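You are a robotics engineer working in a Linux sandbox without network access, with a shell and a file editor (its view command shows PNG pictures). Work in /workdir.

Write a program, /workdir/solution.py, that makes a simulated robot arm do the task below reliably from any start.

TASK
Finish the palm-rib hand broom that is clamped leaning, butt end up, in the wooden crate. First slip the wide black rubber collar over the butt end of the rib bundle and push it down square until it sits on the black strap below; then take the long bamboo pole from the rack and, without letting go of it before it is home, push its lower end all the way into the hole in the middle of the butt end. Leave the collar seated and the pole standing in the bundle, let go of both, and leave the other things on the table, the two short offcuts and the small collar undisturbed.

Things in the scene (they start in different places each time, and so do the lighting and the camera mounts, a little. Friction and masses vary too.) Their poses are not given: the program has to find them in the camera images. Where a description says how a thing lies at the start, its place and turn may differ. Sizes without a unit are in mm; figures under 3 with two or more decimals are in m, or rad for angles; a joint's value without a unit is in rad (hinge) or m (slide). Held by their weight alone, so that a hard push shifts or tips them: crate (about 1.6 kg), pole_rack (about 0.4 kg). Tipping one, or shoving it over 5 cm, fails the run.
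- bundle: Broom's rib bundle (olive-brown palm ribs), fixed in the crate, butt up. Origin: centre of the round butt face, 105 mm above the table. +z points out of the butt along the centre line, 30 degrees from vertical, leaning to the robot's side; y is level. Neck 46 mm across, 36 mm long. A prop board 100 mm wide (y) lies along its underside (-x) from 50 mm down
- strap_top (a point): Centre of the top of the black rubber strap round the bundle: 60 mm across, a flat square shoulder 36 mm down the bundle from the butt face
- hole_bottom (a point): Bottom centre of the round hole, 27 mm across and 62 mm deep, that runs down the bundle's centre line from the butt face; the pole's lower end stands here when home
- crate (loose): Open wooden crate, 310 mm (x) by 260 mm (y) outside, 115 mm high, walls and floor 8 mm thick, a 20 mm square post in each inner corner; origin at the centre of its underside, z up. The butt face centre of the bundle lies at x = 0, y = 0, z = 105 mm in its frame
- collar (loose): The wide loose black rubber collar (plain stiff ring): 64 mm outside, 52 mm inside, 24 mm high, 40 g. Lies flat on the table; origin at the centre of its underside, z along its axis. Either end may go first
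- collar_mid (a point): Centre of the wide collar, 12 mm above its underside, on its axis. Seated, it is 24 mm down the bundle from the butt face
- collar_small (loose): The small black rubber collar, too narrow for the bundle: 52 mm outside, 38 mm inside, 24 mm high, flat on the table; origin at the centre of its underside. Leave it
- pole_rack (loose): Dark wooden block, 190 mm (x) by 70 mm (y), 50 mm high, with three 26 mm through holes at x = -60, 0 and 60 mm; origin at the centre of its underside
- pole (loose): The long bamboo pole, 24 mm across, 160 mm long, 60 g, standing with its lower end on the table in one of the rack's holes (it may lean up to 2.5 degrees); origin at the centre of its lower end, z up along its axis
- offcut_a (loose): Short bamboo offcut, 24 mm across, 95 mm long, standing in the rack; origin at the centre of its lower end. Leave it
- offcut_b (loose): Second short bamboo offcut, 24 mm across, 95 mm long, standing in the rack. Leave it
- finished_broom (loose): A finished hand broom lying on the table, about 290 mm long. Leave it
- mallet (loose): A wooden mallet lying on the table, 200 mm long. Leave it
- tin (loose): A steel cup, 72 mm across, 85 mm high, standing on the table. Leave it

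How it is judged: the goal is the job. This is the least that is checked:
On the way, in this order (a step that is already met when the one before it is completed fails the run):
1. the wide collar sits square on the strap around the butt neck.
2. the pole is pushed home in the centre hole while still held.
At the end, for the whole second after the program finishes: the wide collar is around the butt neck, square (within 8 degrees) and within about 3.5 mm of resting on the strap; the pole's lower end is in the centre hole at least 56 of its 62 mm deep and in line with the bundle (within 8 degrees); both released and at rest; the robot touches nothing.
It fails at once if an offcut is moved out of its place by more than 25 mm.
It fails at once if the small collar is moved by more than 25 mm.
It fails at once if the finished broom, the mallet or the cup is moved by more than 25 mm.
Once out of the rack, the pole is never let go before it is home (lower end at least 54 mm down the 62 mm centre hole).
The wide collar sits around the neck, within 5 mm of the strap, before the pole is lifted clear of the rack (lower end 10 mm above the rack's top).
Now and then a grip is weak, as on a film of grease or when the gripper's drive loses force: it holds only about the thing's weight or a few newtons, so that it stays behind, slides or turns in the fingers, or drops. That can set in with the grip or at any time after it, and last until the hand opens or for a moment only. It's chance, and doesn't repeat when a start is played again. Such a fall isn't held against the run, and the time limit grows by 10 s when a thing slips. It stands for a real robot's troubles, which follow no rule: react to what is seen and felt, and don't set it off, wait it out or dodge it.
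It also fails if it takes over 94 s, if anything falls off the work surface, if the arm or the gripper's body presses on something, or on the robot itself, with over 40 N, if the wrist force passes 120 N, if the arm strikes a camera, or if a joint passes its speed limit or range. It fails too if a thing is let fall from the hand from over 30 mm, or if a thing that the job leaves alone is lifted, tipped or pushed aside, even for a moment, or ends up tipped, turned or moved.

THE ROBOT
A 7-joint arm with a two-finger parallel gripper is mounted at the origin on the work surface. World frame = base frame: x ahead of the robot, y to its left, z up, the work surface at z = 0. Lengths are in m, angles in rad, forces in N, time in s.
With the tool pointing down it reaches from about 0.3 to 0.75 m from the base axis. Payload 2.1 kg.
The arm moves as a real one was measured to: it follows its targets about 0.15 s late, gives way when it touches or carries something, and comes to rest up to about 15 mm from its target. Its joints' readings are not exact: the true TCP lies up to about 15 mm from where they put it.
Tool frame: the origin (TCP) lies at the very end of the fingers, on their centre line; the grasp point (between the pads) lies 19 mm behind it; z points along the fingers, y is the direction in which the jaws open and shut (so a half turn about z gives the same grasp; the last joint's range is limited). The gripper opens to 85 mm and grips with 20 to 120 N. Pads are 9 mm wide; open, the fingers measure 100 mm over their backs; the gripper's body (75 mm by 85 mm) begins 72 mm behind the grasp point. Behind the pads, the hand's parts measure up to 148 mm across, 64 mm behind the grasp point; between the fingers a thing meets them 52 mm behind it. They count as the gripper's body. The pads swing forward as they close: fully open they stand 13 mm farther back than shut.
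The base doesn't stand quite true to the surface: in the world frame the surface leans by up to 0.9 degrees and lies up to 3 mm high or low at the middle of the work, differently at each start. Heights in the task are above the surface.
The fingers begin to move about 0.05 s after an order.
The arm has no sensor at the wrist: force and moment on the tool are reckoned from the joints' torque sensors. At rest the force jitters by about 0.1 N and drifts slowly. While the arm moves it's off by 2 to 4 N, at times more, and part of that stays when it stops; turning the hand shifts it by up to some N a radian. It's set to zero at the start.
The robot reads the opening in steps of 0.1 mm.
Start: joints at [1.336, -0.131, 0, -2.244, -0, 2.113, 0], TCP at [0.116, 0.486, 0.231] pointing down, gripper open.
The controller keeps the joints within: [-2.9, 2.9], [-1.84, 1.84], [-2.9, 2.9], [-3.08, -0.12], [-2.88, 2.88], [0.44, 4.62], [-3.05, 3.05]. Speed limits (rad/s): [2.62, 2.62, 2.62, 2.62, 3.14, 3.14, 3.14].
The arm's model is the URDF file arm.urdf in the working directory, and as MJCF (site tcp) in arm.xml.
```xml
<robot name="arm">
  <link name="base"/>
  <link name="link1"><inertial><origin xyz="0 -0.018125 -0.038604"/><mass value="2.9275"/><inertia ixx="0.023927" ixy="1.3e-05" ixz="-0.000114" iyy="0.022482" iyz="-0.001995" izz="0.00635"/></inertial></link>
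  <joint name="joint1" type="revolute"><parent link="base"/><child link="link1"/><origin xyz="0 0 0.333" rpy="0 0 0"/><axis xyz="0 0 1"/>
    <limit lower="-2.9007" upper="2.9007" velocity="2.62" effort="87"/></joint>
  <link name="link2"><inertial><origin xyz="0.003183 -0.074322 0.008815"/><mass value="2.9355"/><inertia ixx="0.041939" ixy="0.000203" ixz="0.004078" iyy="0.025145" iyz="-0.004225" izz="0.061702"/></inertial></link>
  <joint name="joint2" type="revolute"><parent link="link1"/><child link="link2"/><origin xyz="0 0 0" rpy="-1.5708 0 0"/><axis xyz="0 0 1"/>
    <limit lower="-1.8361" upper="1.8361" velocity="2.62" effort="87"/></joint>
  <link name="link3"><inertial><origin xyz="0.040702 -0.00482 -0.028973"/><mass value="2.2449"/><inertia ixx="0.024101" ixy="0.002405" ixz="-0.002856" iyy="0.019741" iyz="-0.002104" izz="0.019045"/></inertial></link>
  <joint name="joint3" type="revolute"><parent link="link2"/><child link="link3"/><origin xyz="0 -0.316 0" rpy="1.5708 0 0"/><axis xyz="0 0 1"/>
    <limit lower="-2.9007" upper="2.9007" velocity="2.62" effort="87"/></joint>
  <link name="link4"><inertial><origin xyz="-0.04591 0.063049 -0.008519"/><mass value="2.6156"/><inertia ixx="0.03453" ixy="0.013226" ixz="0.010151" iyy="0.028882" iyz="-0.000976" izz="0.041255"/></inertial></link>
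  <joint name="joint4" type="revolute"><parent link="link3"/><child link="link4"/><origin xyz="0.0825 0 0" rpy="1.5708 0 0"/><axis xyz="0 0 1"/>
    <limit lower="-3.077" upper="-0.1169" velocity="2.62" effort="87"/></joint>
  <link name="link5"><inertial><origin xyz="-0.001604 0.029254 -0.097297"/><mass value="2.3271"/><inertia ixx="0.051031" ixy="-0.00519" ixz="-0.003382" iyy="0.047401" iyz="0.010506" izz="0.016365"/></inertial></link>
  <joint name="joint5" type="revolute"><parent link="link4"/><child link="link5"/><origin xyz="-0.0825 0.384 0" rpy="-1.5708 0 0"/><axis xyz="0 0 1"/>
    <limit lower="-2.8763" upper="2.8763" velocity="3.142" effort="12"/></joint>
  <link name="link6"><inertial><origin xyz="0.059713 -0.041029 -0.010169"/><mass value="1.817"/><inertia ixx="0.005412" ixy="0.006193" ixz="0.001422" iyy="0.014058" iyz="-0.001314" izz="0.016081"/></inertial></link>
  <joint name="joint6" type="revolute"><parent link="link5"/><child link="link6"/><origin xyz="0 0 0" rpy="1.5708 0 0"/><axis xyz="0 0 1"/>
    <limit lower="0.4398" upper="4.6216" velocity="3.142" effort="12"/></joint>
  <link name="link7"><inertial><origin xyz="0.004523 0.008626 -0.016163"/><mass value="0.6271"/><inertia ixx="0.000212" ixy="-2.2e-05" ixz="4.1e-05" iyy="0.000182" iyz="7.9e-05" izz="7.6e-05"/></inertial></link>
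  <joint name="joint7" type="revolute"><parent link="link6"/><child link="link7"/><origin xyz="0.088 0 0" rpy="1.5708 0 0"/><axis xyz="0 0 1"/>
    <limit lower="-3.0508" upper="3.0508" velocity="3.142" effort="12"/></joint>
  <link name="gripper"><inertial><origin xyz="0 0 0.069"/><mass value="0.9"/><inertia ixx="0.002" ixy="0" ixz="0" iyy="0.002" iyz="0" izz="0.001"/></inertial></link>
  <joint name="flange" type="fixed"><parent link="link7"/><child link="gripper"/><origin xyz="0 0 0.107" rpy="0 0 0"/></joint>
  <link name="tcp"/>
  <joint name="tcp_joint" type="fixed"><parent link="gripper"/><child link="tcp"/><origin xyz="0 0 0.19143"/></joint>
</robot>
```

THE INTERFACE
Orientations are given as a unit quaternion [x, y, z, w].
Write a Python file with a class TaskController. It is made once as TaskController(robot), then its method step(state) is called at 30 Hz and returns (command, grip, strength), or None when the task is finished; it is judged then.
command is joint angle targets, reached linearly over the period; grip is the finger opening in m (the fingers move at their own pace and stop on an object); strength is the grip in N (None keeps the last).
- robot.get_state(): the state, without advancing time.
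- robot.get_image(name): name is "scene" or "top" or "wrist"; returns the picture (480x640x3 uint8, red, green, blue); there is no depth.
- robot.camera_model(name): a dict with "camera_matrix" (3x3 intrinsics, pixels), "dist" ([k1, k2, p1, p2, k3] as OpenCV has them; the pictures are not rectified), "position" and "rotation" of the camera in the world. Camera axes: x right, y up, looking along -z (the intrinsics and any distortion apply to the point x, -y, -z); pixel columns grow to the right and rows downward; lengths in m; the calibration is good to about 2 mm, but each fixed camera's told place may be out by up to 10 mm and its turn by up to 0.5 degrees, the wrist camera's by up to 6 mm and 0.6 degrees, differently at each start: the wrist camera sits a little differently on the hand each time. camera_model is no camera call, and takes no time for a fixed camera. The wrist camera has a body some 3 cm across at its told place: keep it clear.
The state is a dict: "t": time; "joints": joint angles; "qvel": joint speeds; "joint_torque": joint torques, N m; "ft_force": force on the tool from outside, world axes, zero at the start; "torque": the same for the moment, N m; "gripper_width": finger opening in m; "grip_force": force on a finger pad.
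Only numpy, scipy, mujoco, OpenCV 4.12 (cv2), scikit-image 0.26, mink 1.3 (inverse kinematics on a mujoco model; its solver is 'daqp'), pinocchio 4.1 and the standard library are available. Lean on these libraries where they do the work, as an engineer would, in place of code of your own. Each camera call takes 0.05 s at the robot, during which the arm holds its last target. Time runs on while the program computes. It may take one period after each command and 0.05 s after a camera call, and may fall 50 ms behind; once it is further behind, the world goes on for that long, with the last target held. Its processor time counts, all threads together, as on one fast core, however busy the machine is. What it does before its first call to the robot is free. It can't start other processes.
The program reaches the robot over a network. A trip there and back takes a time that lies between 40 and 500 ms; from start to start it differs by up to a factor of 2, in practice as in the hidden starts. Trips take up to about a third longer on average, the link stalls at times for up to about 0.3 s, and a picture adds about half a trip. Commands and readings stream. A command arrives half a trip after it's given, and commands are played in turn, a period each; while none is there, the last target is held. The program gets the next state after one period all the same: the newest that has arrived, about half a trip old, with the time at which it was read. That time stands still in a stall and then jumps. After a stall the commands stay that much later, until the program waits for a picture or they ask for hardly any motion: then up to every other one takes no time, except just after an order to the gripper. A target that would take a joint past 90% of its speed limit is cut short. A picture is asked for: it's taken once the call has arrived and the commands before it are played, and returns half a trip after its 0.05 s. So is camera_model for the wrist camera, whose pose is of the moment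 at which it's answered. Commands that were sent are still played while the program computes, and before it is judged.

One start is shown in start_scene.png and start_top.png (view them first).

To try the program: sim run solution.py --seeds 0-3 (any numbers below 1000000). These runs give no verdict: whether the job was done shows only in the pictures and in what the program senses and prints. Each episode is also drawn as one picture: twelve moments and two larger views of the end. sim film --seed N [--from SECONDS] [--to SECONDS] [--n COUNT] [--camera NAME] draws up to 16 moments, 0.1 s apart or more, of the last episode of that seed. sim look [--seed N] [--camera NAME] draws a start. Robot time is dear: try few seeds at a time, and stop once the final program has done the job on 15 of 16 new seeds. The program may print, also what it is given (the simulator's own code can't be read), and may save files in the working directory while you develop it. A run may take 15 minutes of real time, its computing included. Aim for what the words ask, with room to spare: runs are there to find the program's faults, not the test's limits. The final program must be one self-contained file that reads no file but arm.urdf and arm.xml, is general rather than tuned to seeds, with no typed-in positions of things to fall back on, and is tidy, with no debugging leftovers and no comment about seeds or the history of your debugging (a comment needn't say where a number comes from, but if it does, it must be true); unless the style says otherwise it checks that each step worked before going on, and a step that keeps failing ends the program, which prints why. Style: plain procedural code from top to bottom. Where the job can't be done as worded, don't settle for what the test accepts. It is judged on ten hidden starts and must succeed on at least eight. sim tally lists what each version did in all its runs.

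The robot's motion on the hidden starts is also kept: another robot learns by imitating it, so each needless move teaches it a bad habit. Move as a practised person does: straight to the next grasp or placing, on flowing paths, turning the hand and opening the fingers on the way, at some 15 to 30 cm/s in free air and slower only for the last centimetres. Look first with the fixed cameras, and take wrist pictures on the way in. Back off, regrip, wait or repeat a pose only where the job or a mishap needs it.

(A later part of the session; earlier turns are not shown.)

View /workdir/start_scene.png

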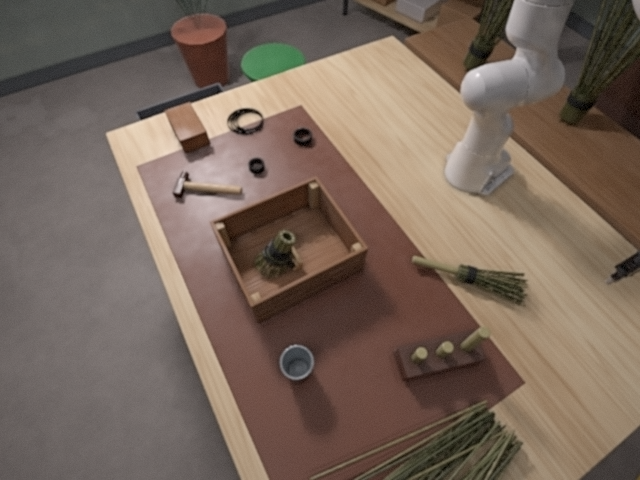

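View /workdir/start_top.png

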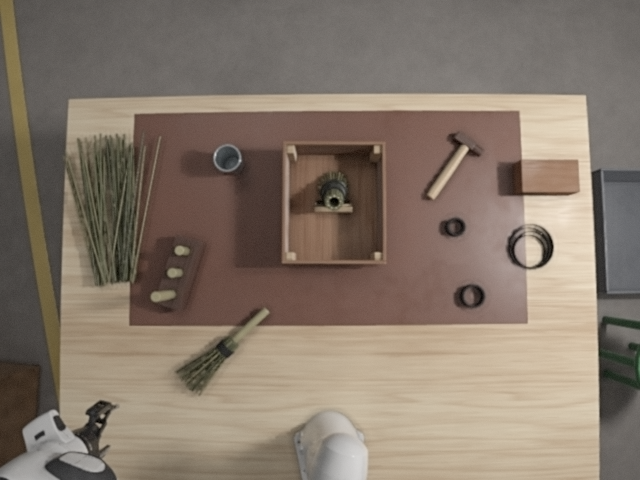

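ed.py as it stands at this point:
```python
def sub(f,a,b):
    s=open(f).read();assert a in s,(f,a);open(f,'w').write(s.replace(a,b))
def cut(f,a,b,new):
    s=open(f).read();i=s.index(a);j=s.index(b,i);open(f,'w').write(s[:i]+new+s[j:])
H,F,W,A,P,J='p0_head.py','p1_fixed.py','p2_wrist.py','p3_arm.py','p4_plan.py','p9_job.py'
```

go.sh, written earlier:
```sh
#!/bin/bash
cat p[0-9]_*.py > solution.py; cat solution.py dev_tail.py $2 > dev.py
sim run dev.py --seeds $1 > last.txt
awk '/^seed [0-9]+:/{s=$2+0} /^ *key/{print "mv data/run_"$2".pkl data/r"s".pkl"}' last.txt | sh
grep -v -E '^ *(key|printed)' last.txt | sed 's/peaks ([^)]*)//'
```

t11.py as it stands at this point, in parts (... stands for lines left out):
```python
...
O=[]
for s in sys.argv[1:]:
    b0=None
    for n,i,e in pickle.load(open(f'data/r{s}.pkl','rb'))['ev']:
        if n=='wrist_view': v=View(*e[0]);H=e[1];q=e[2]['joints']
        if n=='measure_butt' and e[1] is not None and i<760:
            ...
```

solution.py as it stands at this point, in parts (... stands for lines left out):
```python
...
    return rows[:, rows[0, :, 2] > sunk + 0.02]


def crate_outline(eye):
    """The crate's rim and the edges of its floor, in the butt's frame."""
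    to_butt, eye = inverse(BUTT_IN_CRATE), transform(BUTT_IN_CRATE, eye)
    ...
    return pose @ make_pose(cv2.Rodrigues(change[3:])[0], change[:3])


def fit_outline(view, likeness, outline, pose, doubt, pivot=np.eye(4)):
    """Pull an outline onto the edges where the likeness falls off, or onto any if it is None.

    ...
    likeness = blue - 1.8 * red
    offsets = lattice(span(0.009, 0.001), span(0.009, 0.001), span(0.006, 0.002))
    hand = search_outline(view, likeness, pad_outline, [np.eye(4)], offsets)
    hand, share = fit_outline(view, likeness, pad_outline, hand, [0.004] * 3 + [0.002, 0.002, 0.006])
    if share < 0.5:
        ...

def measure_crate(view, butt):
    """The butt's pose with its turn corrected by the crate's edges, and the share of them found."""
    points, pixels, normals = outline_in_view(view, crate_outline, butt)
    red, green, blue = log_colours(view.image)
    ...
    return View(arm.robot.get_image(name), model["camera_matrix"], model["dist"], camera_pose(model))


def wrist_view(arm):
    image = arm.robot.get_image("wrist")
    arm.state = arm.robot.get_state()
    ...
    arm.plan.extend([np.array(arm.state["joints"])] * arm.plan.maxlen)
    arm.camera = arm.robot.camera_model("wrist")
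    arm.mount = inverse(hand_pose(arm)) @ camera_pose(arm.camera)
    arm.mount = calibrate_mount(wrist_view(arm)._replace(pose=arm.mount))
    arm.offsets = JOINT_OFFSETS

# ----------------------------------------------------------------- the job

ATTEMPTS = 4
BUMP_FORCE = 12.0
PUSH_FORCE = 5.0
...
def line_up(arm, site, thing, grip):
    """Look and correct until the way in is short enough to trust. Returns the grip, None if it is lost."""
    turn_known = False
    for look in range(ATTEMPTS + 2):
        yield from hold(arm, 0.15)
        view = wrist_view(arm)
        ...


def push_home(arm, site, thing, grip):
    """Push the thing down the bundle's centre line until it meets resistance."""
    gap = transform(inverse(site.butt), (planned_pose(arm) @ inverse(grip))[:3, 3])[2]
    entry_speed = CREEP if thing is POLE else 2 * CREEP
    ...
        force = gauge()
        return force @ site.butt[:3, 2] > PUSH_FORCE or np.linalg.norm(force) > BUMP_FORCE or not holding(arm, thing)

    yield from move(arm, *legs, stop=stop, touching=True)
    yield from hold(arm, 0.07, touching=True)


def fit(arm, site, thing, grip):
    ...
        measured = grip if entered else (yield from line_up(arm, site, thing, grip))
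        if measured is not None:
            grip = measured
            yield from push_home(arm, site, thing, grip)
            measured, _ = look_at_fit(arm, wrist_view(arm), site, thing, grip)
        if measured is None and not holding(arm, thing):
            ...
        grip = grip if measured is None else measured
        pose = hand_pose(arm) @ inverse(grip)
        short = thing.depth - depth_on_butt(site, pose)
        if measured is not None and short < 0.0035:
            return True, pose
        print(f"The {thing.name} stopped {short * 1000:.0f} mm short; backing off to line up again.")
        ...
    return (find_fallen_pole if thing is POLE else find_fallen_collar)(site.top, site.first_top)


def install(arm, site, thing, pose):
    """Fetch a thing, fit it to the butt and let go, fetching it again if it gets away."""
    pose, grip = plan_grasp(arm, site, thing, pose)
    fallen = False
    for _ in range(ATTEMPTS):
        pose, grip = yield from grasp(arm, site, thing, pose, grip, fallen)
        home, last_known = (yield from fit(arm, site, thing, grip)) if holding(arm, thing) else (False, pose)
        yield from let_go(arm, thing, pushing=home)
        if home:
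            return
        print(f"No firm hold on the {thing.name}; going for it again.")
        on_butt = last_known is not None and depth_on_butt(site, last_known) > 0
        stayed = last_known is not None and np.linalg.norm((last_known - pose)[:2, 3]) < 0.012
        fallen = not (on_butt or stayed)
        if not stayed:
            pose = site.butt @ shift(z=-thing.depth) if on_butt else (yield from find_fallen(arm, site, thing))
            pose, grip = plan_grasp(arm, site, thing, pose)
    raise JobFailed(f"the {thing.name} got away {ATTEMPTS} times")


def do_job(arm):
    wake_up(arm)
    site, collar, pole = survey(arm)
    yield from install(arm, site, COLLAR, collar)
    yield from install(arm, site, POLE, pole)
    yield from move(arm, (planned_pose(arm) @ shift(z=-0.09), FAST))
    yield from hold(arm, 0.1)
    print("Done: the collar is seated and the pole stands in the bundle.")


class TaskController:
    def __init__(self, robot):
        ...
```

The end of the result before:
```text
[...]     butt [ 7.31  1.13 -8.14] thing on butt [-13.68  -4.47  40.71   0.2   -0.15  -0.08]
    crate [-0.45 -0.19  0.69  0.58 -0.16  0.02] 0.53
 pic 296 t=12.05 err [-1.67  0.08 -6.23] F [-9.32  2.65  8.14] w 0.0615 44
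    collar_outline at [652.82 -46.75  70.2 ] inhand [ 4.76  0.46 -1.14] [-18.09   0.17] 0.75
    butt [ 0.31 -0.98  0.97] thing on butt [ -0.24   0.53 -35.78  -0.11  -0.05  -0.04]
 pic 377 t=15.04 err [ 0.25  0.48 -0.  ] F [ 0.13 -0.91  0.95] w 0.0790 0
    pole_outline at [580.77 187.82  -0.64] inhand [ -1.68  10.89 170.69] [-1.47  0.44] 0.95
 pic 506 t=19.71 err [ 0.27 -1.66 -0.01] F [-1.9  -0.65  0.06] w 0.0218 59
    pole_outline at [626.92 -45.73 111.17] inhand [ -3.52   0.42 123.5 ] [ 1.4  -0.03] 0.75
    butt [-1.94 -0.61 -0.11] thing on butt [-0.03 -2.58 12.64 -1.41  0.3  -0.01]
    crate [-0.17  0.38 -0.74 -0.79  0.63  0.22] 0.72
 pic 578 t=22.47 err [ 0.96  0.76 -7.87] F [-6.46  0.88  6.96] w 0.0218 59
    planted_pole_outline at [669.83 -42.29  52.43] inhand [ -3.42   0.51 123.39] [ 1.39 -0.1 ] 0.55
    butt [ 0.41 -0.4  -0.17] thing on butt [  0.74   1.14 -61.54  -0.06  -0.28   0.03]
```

```bash
cd /workdir; cat > grip.py <<'E'
exec(open('util.py').read())
import sys
for s in sys.argv[1:]:
    L=pickle.load(open(f'data/r{s}.pkl','rb'))['steps'];last=None;o=[]
    for i,(st,q,c,_) in enumerate(L):
        k=(c[1]==0,0 if st['grip_force']<.3 else 1 if st['grip_force']<25 else 2,st['gripper_width']<.01)
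        if k!=last and (k[0] or last and last[0]): o.append('%.1fs %s z%.0f w%.1f f%.0f'%(st['t'],'C' if k[0] else 'OPEN',fk(q)[2,3]*1e3,st['gripper_width']*1e3,st['grip_force']))
        last=k
    print(s,' | '.join(o))
E
python3 grip.py 4 5 6 7 8 9 10 11
```

View /workdir/pics/film_33_4.png

```text
4 6.6s C z7 w79.0 f0 | 6.9s C z7 w63.2 f11 | 6.9s C z7 w61.3 f43 | 7.2s C z18 w61.9 f10 | 7.8s OPEN z7 w62.2 f4 | 10.2s C z6 w79.0 f0 | 10.5s C z6 w61.9 f9 | 10.5s C z6 w60.5 f44 | 15.8s OPEN z80 w60.4 f44 | 20.5s C z127 w55.0 f0 | 20.9s C z127 w23.1 f26 | 28.0s OPEN z165 w22.1 f60
5 6.9s C z-11 w79.0 f0 | 7.0s C z-11 w79.0 f1 | 7.0s C z-11 w79.0 f0 | 7.1s C z-11 w78.5 f2 | 7.2s C z-11 w62.2 f44 | 7.5s C z-0 w61.7 f20 | 12.6s C z71 w61.0 f37 | 13.0s OPEN z76 w60.6 f43 | 17.3s C z124 w55.0 f0 | 17.7s C z124 w23.1 f28 | 23.9s OPEN z157 w22.3 f59
6 7.0s C z3 w79.0 f0 | 7.3s C z3 w64.4 f1 | 7.3s C z3 w60.9 f44 | 7.6s C z14 w61.6 f15 | 8.1s OPEN z3 w62.4 f1 | 10.5s C z4 w79.0 f0 | 11.0s C z4 w60.4 f46 | 17.0s OPEN z81 w60.4 f44 | 21.1s C z135 w55.0 f0 | 21.6s C z135 w21.7 f60 | 27.7s OPEN z170 w21.7 f60
7 6.7s C z1 w79.0 f0 | 7.0s C z1 w63.2 f3 | 7.0s C z1 w60.8 f43 | 11.9s OPEN z81 w60.8 f44 | 16.2s C z133 w55.0 f0 | 16.6s C z133 w23.1 f23 | 16.6s C z133 w21.8 f60 | 22.9s OPEN z168 w21.8 f60
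8 7.3s C z3 w79.0 f0 | 7.6s C z3 w62.7 f44 | 13.5s OPEN z78 w62.4 f44 | 17.8s C z127 w55.0 f0 | 18.2s C z127 w24.1 f0 | 18.3s C z127 w22.0 f59 | 19.2s C z247 w23.6 f7 | 19.4s C z263 w21.8 f62 | 24.4s OPEN z167 w21.8 f62
9 6.8s C z2 w79.0 f0 | 7.0s C z2 w63.4 f26 | 12.1s OPEN z75 w62.2 f44 | 16.7s C z129 w55.0 f0 | 17.1s C z129 w24.1 f0 | 17.2s C z129 w21.7 f59 | 23.6s OPEN z168 w21.7 f60
10 7.0s C z4 w79.0 f0 | 7.3s C z4 w63.4 f27 | 13.3s OPEN z80 w62.2 f44 | 17.2s C z130 w55.0 f0 | 17.6s C z130 w22.2 f55 | 21.4s C z228 w23.1 f23 | 24.1s C z157 w22.3 f62 | 24.6s OPEN z163 w22.2 f60
11 6.8s C z-1 w79.0 f0 | 7.1s C z-1 w61.6 f43 | 12.2s OPEN z77 w61.5 f44 | 15.9s C z127 w55.0 f0 | 16.5s C z127 w23.1 f23 | 16.5s C z127 w21.8 f59 | 22.6s OPEN z164 w21.8 f59
```

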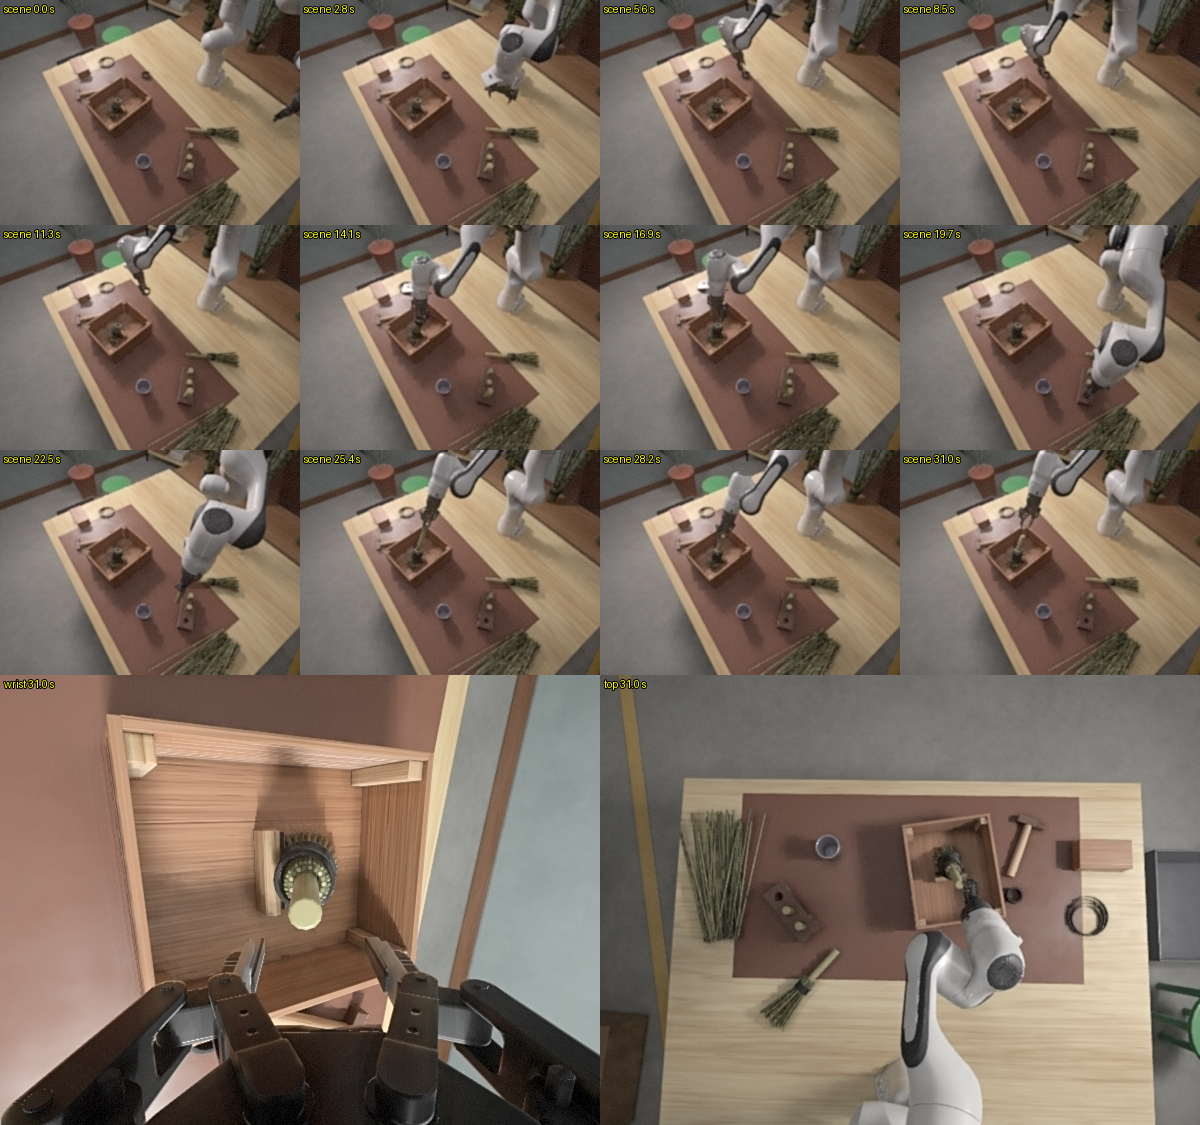

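```bash
cd /workdir; python3 - <<'E'
from ed import *
cut(J,"def install","def do_job",'''def install(arm, site, thing, pose):
    """Fetch a thing, fit it to the butt and let go, fetching it again if it gets away."""
    pose, grip = plan_grasp(arm, site, thing, pose)
    fallen = put_back = False
    misses = 0
    for _ in range(ATTEMPTS):
        if put_back:
            yield from set_fingers(arm, 0.0)
        else:
            pose, grip = yield from grasp(arm, site, thing, pose, grip, fallen)
        misses = 0 if holding(arm, thing) else misses + 1
        home, last_known = (False, pose) if misses else (yield from fit(arm, site, thing, grip))
        put_back = holding(arm, thing)
        yield from let_go(arm, thing, pushing=home)
        if home:
            return
        print(f"No firm hold on the {thing.name}; taking it again.")
        known = last_known is not None and misses < 2
        fallen = False
        if put_back or (known and np.linalg.norm((last_known - pose)[:2, 3]) < 0.012):
            continue
        if known and depth_on_butt(site, last_known) > 0:
            pose = site.butt @ shift(z=-thing.depth)
        else:
            pose, fallen, misses = (yield from find_fallen(arm, site, thing)), True, 0
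        pose, grip = plan_grasp(arm, site, thing, pose)
    raise JobFailed(f"the {thing.name} got away {ATTEMPTS} times")


''')
sub(J,"ATTEMPTS = 4","ATTEMPTS = 5");sub(J,"ATTEMPTS + 2","ATTEMPTS")
sub(J,"centre line until it meets resistance.","centre line. Returns whether something stopped it.")
sub(J,"    yield from move(arm, *legs, stop=stop, touching=True)\n    yield from hold(arm, 0.07, touching=True)\n","    ran_out = yield from move(arm, *legs, stop=stop, touching=True)\n    yield from hold(arm, 0.07, touching=True)\n    return not ran_out or stop()\n")
sub(J,"            yield from push_home","            stopped = yield from push_home")
sub(J,"        if measured is not None and short < 0.0035:","        # The pole's hidden end is known to some 3 mm only, so feeling the bottom counts too.\n        if measured is not None and short < (0.0055 if thing is POLE and stopped else 0.003):")
E
mkf(){ cat > $1 <<E
def _fault(s,st,r):
    a=s.arm;p=planned_pose(a)[:3,3]
    if not hasattr(s,'n'): s.n=0;s.p0=None
    if r[1]==0 and holding(a,$2) and s.p0 is None: s.p0=p
    if s.p0 is not None and s.n<14 and (s.n or np.linalg.norm((p-s.p0)[:2])>$3):
        s.n+=1
        return r[0],($2.width+.006 if s.n<6 else 0),r[2]
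    return r
E
}
mkf f1.py COLLAR 0.04; mkf f2.py POLE 0.07; mkf f3.py COLLAR 0.33; mkf f4.py POLE 0.33
./go.sh 8 f1.py; ./go.sh 9 f2.py; python3 show.py 0 8 9 | cut -c1-120
```

```text
seed 8: ran (46.8 s, 0.82 s of it while the program computed)
  : {'wrist_N': 11.49, 'joint_speed': 0.48}
    No firm hold on the collar; taking it again.
    No firm hold on the pole; taking it again.
    Done: the collar is seated and the pole stands in the bundle.
seed 8 drawn, picture: /workdir/pics/film_34_8.png
1 run
seed 9: ran (62.93 s, 3.07 s of it while the program computed)
  : {'wrist_N': 11.6, 'joint_speed': 0.47}
    No firm hold on the pole; taking it again.
    The pole stopped 20 mm short; backing off to line up again.
    The pole stopped 30 mm short; backing off to line up again.
    The pole stopped 29 mm short; backing off to line up again.
    The pole stopped 61 mm short; backing off to line up again.
    The pole stopped 32 mm short; backing off to line up again.
    Stopped: the pole does not go home.
seed 9 drawn, picture: /workdir/pics/film_35_9.png
1 run
seed 8
 pic 143 t=6.29 err [-1.95 -0.27 -1.21] F [1.86 6.42 1.13] w 0.0850 0
    collar_outline at [ 410.78 -400.98   -0.7 ] inhand [ 9.79 -0.18 59.15] [-17.78  -0.  ] 0.81
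 pic 326 t=12.78 err [-0.7   2.38 -0.74] F [-0.71  5.11 -1.09] w 0.0000 0
 pic 586 t=22.12 err [-0.66 -1.58 -0.14] F [-1.92  3.89  2.5 ] w 0.0790 0
    collar_outline at [ 518.32 -379.85   15.24] inhand [ 11.59  -0.7  110.29] [-17.79  -0.16] 0.39
    collar_outline at [ 522.96 -377.73   13.05] inhand [ 16.9   -2.19 110.86] [-41.59   5.69] 0.66
 pic 755 t=28.32 err [-0.99  1.46 -0.25] F [-2.35  5.1  -1.69] w 0.0607 43
    collar_outline at [539.94  48.39 131.87] inhand [ 5.01  0.22 -2.39] [-17.47  -0.09] 0.68
    butt [-2.97  3.51 -0.87] thing on butt [-2.26 -6.69 34.92 -0.02  0.47 -0.18]
    crate [-0.49 -0.19  1.12  0.77  0.39  0.31] 0.36
 pic 810 t=30.50 err [-1.35  0.27 -6.53] F [-6.97  4.14  6.53] w 0.0607 44
    collar_outline at [579.18  51.    75.59] inhand [ 4.85  0.34 -2.59] [-17.48  -0.09] 0.77
    butt [-0.13 -0.36  1.55] thing on butt [  0.61   0.08 -36.51  -0.05  -0.09   0.08]
 pic 908 t=33.98 err [ 0.14  0.11 -0.6 ] F [4.37 6.51 0.49] w 0.0790 0
    pole_outline at [482.92 326.44   2.1 ] inhand [  4.14  -2.63 168.51] [ 2.28 -0.27] 0.79
 pic 1084 t=40.17 err [-0.35  1.19  0.64] F [2.47 7.33 0.37] w 0.0221 59
    pole_outline at [552.37  44.58 120.01] inhand [  3.81  -0.82 119.74] [-1.73  0.33] 0.75
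    butt [ 0.55 -0.25 -1.01] thing on butt [-1.44 -3.01 16.65 -1.66 -0.08  0.04]
    crate [-0.49  0.72  0.39 -0.7  -0.15  0.1 ] 0.79
 pic 1103 t=41.11 err [-0.44 -0.15  0.17] F [2.26 7.61 0.12] w 0.0221 59
    pole_outline at [554.68  54.38 114.28] inhand [  3.67  -0.75 119.04] [-1.84  0.32] 0.77
    butt [0.04 0.07 0.83] thing on butt [ 0.18  0.41  9.71 -0.13 -0.05  0.02]
 pic 1171 t=43.72 err [ 0.31 -0.58 -6.6 ] F [-4.99  6.63  8.72] w 0.0221 60
    planted_pole_outline at [590.85  58.39  53.43] inhand [  3.66  -1.03 119.11] [-1.84  0.43] 0.80
    butt [-0.48  0.24  1.  ] thing on butt [  1.74   0.06 -62.19   0.31  -0.34  -0.11]
seed 9
 pic 134 t=5.72 err [-1.52 -0.22 -1.04] F [-2.55 -2.27 -1.35] w 0.0850 0
    collar_outline at [ 495.12 -286.35   -2.25] inhand [-0.74 16.72 63.85] [-17.72   0.  ] 0.72
 pic 255 t=9.95 err [-1.5   1.03 -0.06] F [-3.08 -2.01 -1.02] w 0.0622 43
    collar_outline at [565.59  -7.63 131.7 ] inhand [ 4.19  0.31 -2.54] [-18.02   0.04] 0.73
    butt [-10.    -4.18   2.51] thing on butt [ 3.81  0.33 31.89  0.07 -0.02 -0.03]
    crate [-0.6  -1.02  1.    1.02  0.86  0.17] 0.28
 pic 308 t=12.03 err [-1.3   0.18 -5.24] F [-8.56 -2.79  3.66] w 0.0622 44
    collar_outline at [601.27 -17.9   77.11] inhand [ 4.01  0.36 -2.63] [-18.02   0.06] 0.81
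    butt [ 0.14 -0.02  0.28] thing on butt [  0.06  -0.12 -36.38  -0.09  -0.07  -0.09]
 pic 413 t=15.82 err [ 0.39  0.19 -0.72] F [-2.91  0.39 -0.31] w 0.0790 0
    pole_outline at [491.9  400.98   5.02] inhand [  5.4    1.02 165.75] [ 1.57 -0.07] 0.71
 pic 598 t=22.23 err [0.34 0.66 0.87] F [-3.99  0.48 -2.12] w 0.0000 0
 pic 788 t=29.32 err [-0.04 -0.61 -0.56] F [-0.16  1.58 -0.81] w 0.0550 0
    pole_outline at [571.92 128.2   15.61] inhand [-108.46   -4.51  196.54] [45.07  0.5 ] 0.84
 pic 989 t=36.33 err [ 0.05  0.56 -0.46] F [-3.95  2.1  -2.65] w 0.0171 59
    pole_outline at [575.44 -14.98 124.94] inhand [-94.86  -0.64  57.3 ] [47.89  0.66] 0.37
    pole_outline at [575.38 -15.13 124.85] inhand [-94.79  -0.62  57.48] [47.53  0.69] 0.39
    pole_outline at [574.8   -9.71 130.25] inhand [-94.21   0.07  49.86] [49.01  0.45] 0.36
    pole_outline at [575.35 -15.22 124.87] inhand [-94.71  -0.65  57.53] [47.36  0.74] 0.39
    pole_outline at [575.35 -15.22 124.87] inhand [-94.71  -0.65  57.53] [47.36  0.74] 0.39
    butt [-0.32  0.6  -0.17] thing on butt [ 1.9   2.86 18.07  0.55 -0.91 -0.39]
    crate [-0.01  1.46  0.45 -0.23  0.24 -0.04] 0.42
 pic 1007 t=37.38 err [-1.07 -0.37  0.3 ] F [-4.29  2.03 -1.8 ] w 0.0171 59
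    pole_outline at [580.47 -15.7  117.52] inhand [-94.93  -0.53  57.29] [47.8  0.7] 0.40
    pole_outline at [575.7  -10.66 130.06] inhand [-87.05   0.19  45.34] [48.7   0.52] 0.29
    pole_outline at [575.74  -8.76 131.62] inhand [-87.12   0.38  42.9 ] [49.57  0.35] 0.28
    pole_outline at [576.06 -26.85 116.87] inhand [-86.93  -2.05  66.11] [44.14  1.41] 0.28
    pole_outline at [576.06 -26.85 116.87] inhand [-86.93  -2.05  66.11] [44.14  1.41] 0.28
    butt NONE
 pic 1033 t=38.60 err [0.71 0.23 0.84] F [-3.26  1.3  -3.43] w 0.0171 59
    pole_outline at [556.2   -3.63 139.66] inhand [-95.07  -0.29  57.29] [47.7   0.61] 0.49
    pole_outline at [556.24  -3.83 139.71] inhand [-94.96  -0.43  57.4 ] [47.38  0.7 ] 0.42
    pole_outline at [556.23  -3.21 139.83] inhand [-95.19  -0.19  56.87] [48.19  0.5 ] 0.46
    pole_outline at [556.2   -3.63 139.66] inhand [-95.07  -0.29  57.29] [47.7   0.61] 0.49
    pole_outline at [556.2   -3.63 139.66] inhand [-95.07  -0.29  57.29] [47.7   0.61] 0.49
    butt [-0.19  1.42  0.12] thing on butt [-8.82 11.61 39.88 -0.22  0.22 -0.05]
 pic 1058 t=39.78 err [ 0.03 -0.18 -0.62] F [-4.53  1.5  -2.52] w 0.0171 59
    pole_outline at [576.17  -8.74 129.47] inhand [-89.41   0.12  46.39] [48.76  0.54] 0.29
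    pole_outline at [575.45  -9.94 129.81] inhand [-88.14  -0.02  47.06] [48.28  0.66] 0.30
    pole_outline at [576.08  -7.36 130.83] inhand [-89.26   0.26  44.45] [49.22  0.46] 0.29
    pole_outline at [579.47 -14.67 118.9 ] inhand [-94.66  -0.71  57.77] [46.44  0.99] 0.42
    pole_outline at [579.47 -14.67 118.9 ] inhand [-94.66  -0.71  57.77] [46.44  0.99] 0.42
    butt [ 0.25 -0.11  0.72] thing on butt [ 0.36 -0.13  9.74 -2.    0.65 -0.15]
 pic 1107 t=41.82 err [ 3.78 -0.57 -6.96] F [-6.97  5.54  4.22] w 0.0171 60
    planted_pole_outline at [606.76 -10.69  74.29] inhand [-94.75  -0.52  57.24] [46.44  0.92] 0.39
    butt [-0.11 -0.73 -0.61] thing on butt [  1.89   3.62 -41.98  -0.18   0.2    0.19]
 pic 1151 t=43.51 err [-0.29  0.17  0.5 ] F [-3.66  1.73 -4.15] w 0.0171 59
    pole_outline at [573.49  -8.46 134.33] inhand [-84.87  -0.03  44.97] [47.67  0.81] 0.27
    pole_outline at [573.38  -8.44 134.44] inhand [-84.75   0.02  44.89] [47.4   0.83] 0.27
    pole_outline at [573.99  -7.03 134.59] inhand [-85.8    0.13  43.76] [48.13  0.7 ] 0.29
    pole_outline at [579.44 -12.89 120.08] inhand [-94.35  -0.75  57.91] [45.37  1.19] 0.41
    pole_outline at [579.44 -12.89 120.08] inhand [-94.35  -0.75  57.91] [45.37  1.19] 0.41
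    butt [0.32 1.06 0.95] thing on butt [ 0.76  1.32 10.42 -2.03  1.02  0.08]
    crate [ 0.04  0.01 -0.64  0.1   0.14 -0.23] 0.46
 pic 1195 t=45.36 err [ 4.64 -1.21 -6.32] F [-6.24  4.61  4.58] w 0.0171 60
    planted_pole_outline at [601.7  -13.06  84.9 ] inhand [-93.25  -0.36  58.59] [45.37  0.95] 0.38
    butt [0.51 0.61 0.  ] thing on butt [  0.48  -0.06 -31.7    0.14   0.24   0.26]
 pic 1234 t=46.87 err [-0.03  0.2   0.16] F [-4.03  1.2  -3.43] w 0.0171 59
    pole_outline at [580.74 -12.43 122.86] inhand [-94.43  -0.65  57.44] [45.75  1.07] 0.43
    pole_outline at [580.74 -12.47 122.99] inhand [-94.33  -0.72  57.38] [45.56  1.14] 0.42
    pole_outline at [574.63  -8.07 137.33] inhand [-85.23   0.09  44.01] [47.44  0.82] 0.26
    pole_outline at [580.67 -12.55 123.02] inhand [-94.24  -0.72  57.4 ] [45.2   1.17] 0.41
    pole_outline at [580.67 -12.55 123.02] inhand [-94.24  -0.72  57.4 ] [45.2   1.17] 0.41
    butt NONE
 pic 1259 t=48.04 err [0.1  0.08 0.18] F [-4.01  1.6  -3.7 ] w 0.0171 59
    pole_outline at [578.99 -13.9  154.27] inhand [-94.49  -0.35  57.75] [45.81  0.99] 0.51
    pole_outline at [578.98 -13.86 154.46] inhand [-94.4   -0.4   57.58] [45.53  1.03] 0.48
    pole_outline at [578.38  -9.43 159.35] inhand [-93.79   0.07  51.  ] [47.28  0.79] 0.48
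    pole_outline at [578.98 -13.86 154.46] inhand [-94.4   -0.4   57.58] [45.53  1.03] 0.48
    pole_outline at [578.98 -13.86 154.46] inhand [-94.4   -0.4   57.58] [45.53  1.03] 0.48
    butt [-1.31 -1.9  -1.33] thing on butt [16.87  1.83 41.23 -0.27  0.21 -0.01]
    crate [ 0.1   1.15  0.72 -0.1  -0.16  0.2 ] 0.44
 pic 1285 t=49.29 err [ 0.34 -0.37 -0.45] F [-4.1   1.15 -2.68] w 0.0171 59
    pole_outline at [579.1  -15.84 118.42] inhand [-94.38  -0.76  57.9 ] [45.61  1.17] 0.47
    pole_outline at [573.54 -12.08 131.19] inhand [-85.93  -0.05  46.23] [46.69  0.96] 0.27
    pole_outline at [571.45 -10.67 136.21] inhand [-82.63   0.13  41.68] [47.99  0.78] 0.30
    pole_outline at [578.94 -15.76 118.8 ] inhand [-94.11  -0.76  57.58] [44.79  1.32] 0.45
    pole_outline at [578.94 -15.76 118.8 ] inhand [-94.11  -0.76  57.58] [44.79  1.32] 0.45
    butt [0.3  0.34 0.49] thing on butt [ 0.3  -0.67 10.46 -1.62  0.58 -0.12]
 pic 1325 t=50.99 err [ 4.55 -1.37 -7.34] F [-6.7   5.71  3.32] w 0.0171 60
    planted_pole_outline at [601.77 -12.03  82.44] inhand [-93.98  -0.17  57.73] [45.61  0.85] 0.35
    butt [0.9  0.69 0.35] thing on butt [  1.1    1.57 -32.85   0.14   0.26   0.27]
 pic 1365 t=52.53 err [-0.57  0.03  0.13] F [-3.05  1.37 -3.31] w 0.0171 59
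    pole_outline at [580.5  -12.59 121.05] inhand [-94.38  -0.7   57.59] [45.78  1.06] 0.42
    pole_outline at [580.46 -12.55 121.18] inhand [-94.3   -0.69  57.46] [45.61  1.1 ] 0.41
    pole_outline at [573.65  -8.23 136.72] inhand [-83.94   0.09  43.38] [47.6   0.82] 0.26
    pole_outline at [580.34 -13.47 120.83] inhand [-93.91  -0.89  58.36] [44.68  1.31] 0.41
    pole_outline at [580.34 -13.47 120.83] inhand [-93.91  -0.89  58.36] [44.68  1.31] 0.41
    butt NONE
 pic 1390 t=53.71 err [0.08 0.16 0.26] F [-3.92  1.99 -3.22] w 0.0171 59
    pole_outline at [578.05 -14.53 152.48] inhand [-94.45  -0.52  57.84] [45.77  1.05] 0.46
    pole_outline at [578.   -14.41 152.64] inhand [-94.39  -0.5   57.65] [45.59  1.08] 0.47
    pole_outline at [577.46 -10.3  157.09] inhand [-93.88  -0.04  51.6 ] [47.36  0.81] 0.52
    pole_outline at [578.   -14.41 152.64] inhand [-94.39  -0.5   57.65] [45.59  1.08] 0.47
    pole_outline at [578.   -14.41 152.64] inhand [-94.39  -0.5   57.65] [45.59  1.08] 0.47
    butt [-1.16 -0.93 -0.68] thing on butt [16.71  0.94 40.54 -0.24  0.13 -0.03]
    crate [ 0.31  1.13  0.53  0.01  0.1  -0.02] 0.43
 pic 1417 t=55.01 err [-0.   -0.97 -1.19] F [-3.45  0.88 -2.55] w 0.0171 59
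    pole_outline at [576.51 -13.34 128.25] inhand [-87.34   0.05  44.9 ] [48.09  0.74] 0.30
    pole_outline at [576.81 -14.01 127.1 ] inhand [-87.84  -0.01  46.16] [47.7   0.82] 0.31
    pole_outline at [570.21 -12.4  139.97] inhand [-77.06   0.42  36.4 ] [48.68  0.62] 0.29
    pole_outline at [599.75  -7.84  92.48] inhand [-125.54   -0.29   64.65] [49.6   0.68] 0.34
    pole_outline at [599.75  -7.84  92.48] inhand [-125.54   -0.29   64.65] [49.6   0.68] 0.34
    butt [0.23 0.35 0.51] thing on butt [  4.58   6.44 -23.3    3.81  -2.06   0.03]
 pic 1438 t=56.08 err [ 8.7  -0.45 -4.26] F [-9.37  2.58  5.64] w 0.0171 60
    pole_outline at [575.21 -14.85 125.81] inhand [-84.5    0.57  40.4 ] [48.87  0.47] 0.26
    pole_outline at [581.92 -21.06 108.57] inhand [-96.05  -0.22  56.11] [46.67  0.82] 0.41
    pole_outline at [575.57 -13.9  125.85] inhand [-85.17   0.71  39.65] [49.31  0.35] 0.27
    pole_outline at [581.73 -21.3  108.67] inhand [-95.75  -0.22  56.23] [45.48  1.02] 0.40
    pole_outline at [581.73 -21.3  108.67] inhand [-95.75  -0.22  56.23] [45.48  1.02] 0.40
    butt [0.64 1.59 0.93] thing on butt [-3.97 -7.98 -0.97 -4.58  2.23  0.02]
 pic 1462 t=57.25 err [-0.87  0.13  0.5 ] F [-3.73  1.22 -2.69] w 0.0171 59
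    pole_outline at [576.35 -20.   119.22] inhand [-97.    -0.07  54.9 ] [46.98  0.77] 0.36
    pole_outline at [574.83 -20.   121.79] inhand [-94.48   0.01  53.27] [46.53  0.84] 0.30
    pole_outline at [576.49 -19.61 119.25] inhand [-97.25  -0.01  54.57] [47.28  0.71] 0.36
    pole_outline at [574.98 -23.23 118.98] inhand [-94.69  -0.41  57.53] [45.4   1.05] 0.32
    pole_outline at [574.98 -23.23 118.98] inhand [-94.69  -0.41  57.53] [45.4   1.05] 0.32
    butt [-0.53 -0.61  0.08] thing on butt [-4.17 -9.06 11.29 -4.83  2.28 -0.02]
    crate [-0.45 -1.65 -1.3   0.25  0.13 -0.33] 0.41
 pic 1480 t=58.42 err [0.44 1.   0.07] F [-4.44  2.92 -3.03] w 0.0171 59
    pole_outline at [574.73 -12.44 130.34] inhand [-90.22   0.22  47.01] [47.85  0.68] 0.26
    pole_outline at [574.64 -14.38 129.01] inhand [-89.91  -0.05  49.32] [47.48  0.74] 0.28
    pole_outline at [573.76 -11.34 133.06] inhand [-88.64   0.33  44.36] [48.42  0.59] 0.26
    pole_outline at [577.6  -17.74 121.02] inhand [-94.57  -0.54  57.19] [45.37  1.12] 0.41
    pole_outline at [577.6  -17.74 121.02] inhand [-94.57  -0.54  57.19] [45.37  1.12] 0.41
    butt [-0.05 -0.91 -0.93] thing on butt [-2.13 -1.7  11.93 -2.42  1.01 -0.12]
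 pic 1525 t=60.25 err [ 5.44 -1.59 -7.56] F [-7.37  5.04  5.44] w 0.0171 60
    planted_pole_outline at [601.75 -14.22  86.23] inhand [-93.95  -0.12  57.79] [45.36  0.91] 0.35
    butt [ 0.79  0.25 -0.09] thing on butt [  0.69   0.72 -30.24   0.05   0.3    0.21]
```

View /workdir/pics/film_35_9.png

```bash
cd /workdir; python3 grip.py 8 9; cat > full.py <<'E'
exec(open('util.py').read())
import sys
O=[]
for a in sys.argv[1:]:
    s,k=a.split(':');px=np.zeros((1,2));b=0
    for n,i,e in pickle.load(open(f'data/r{s}.pkl','rb'))['ev']:
        if i==int(k):
            if n=='wrist_view':v=View(*e[0])
            if n=='fit_outline' and e[0]!='crate_outline' and e[2][1]>b: px=e[3];b=e[2][1]
    O.append(draw(v,px,480,720,np.array([320,240])))
sheet(O,3)
E
python3 full.py 8:586 9:788 9:989 9:1007 9:1107 9:1259
```

View /workdir/m.png

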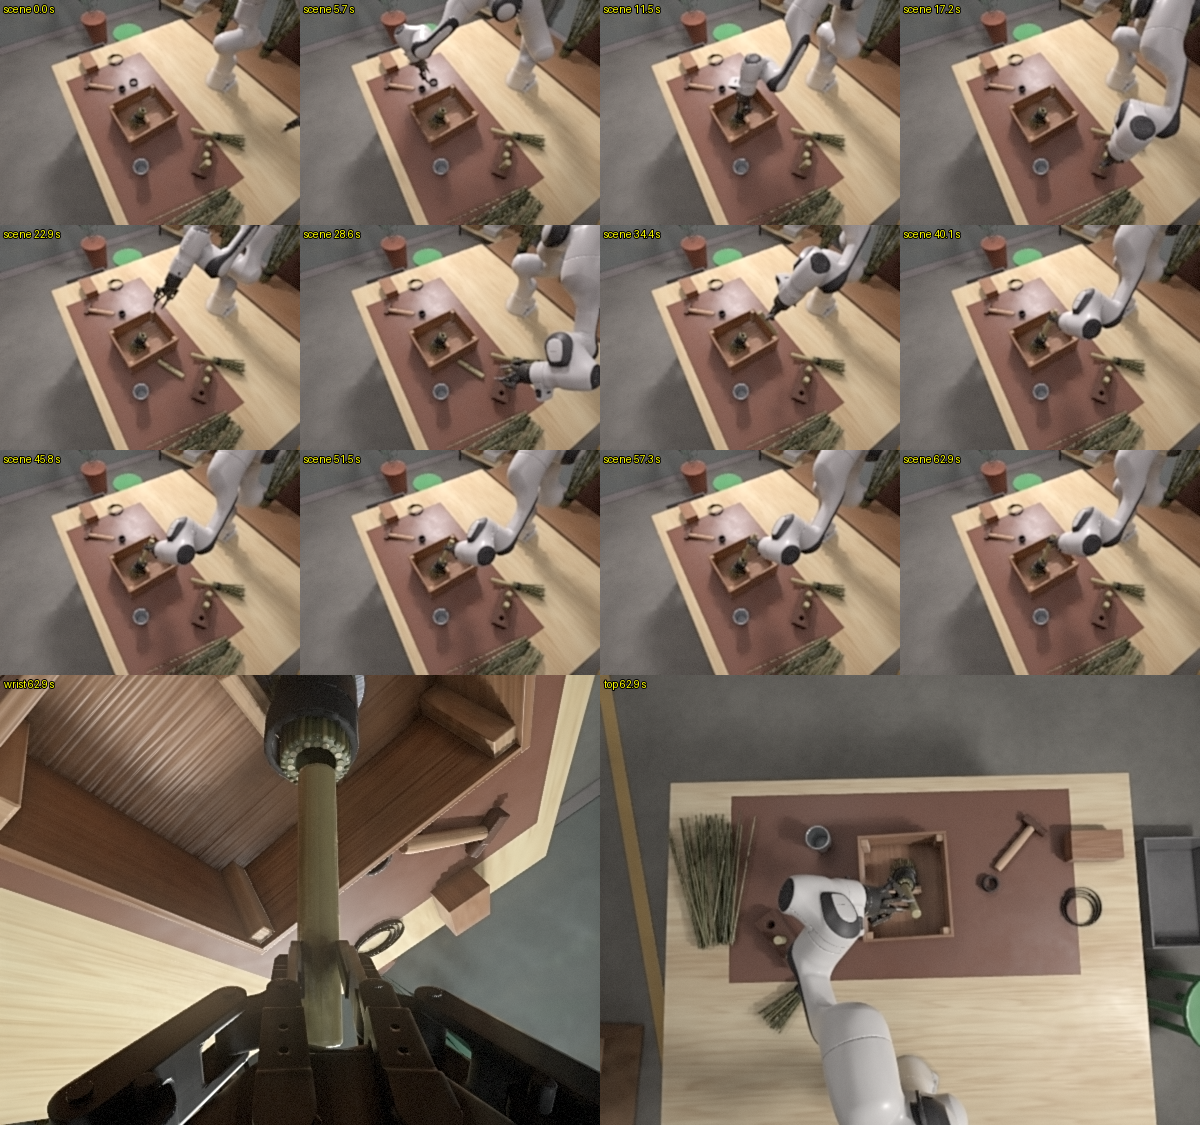

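```text
8 7.3s C z3 w79.0 f0 | 7.6s C z3 w62.7 f44 | 7.9s C z18 w63.5 f23 | 8.6s OPEN z172 w63.5 f22 | 8.7s C z188 w63.5 f22 | 8.8s C z190 w65.0 f0 | 9.3s C z219 w7.8 f0 | 12.4s OPEN z166 w0.0 f0 | 24.5s C z13 w79.0 f0 | 24.5s C z13 w79.0 f0 | 24.8s C z13 w60.8 f42 | 30.6s OPEN z76 w60.7 f44 | 34.9s C z125 w55.0 f0 | 35.2s C z125 w23.1 f25 | 35.5s C z130 w23.6 f7 | 35.9s OPEN z125 w23.9 f3 | 36.3s C z125 w53.4 f0 | 36.7s C z125 w23.1 f26 | 43.8s OPEN z163 w22.1 f60
9 6.8s C z2 w79.0 f0 | 7.0s C z2 w63.4 f26 | 12.1s OPEN z75 w62.2 f44 | 16.7s C z126 w55.0 f0 | 17.1s C z126 w22.2 f52 | 18.6s OPEN z290 w22.0 f59 | 18.7s C z298 w22.0 f59 | 18.8s C z300 w26.7 f0 | 19.1s C z303 w5.4 f0 | 22.0s OPEN z265 w0.0 f0 | 31.1s C z19 w55.0 f0 | 31.5s C z19 w20.6 f24 | 31.6s C z19 w17.6 f58
```

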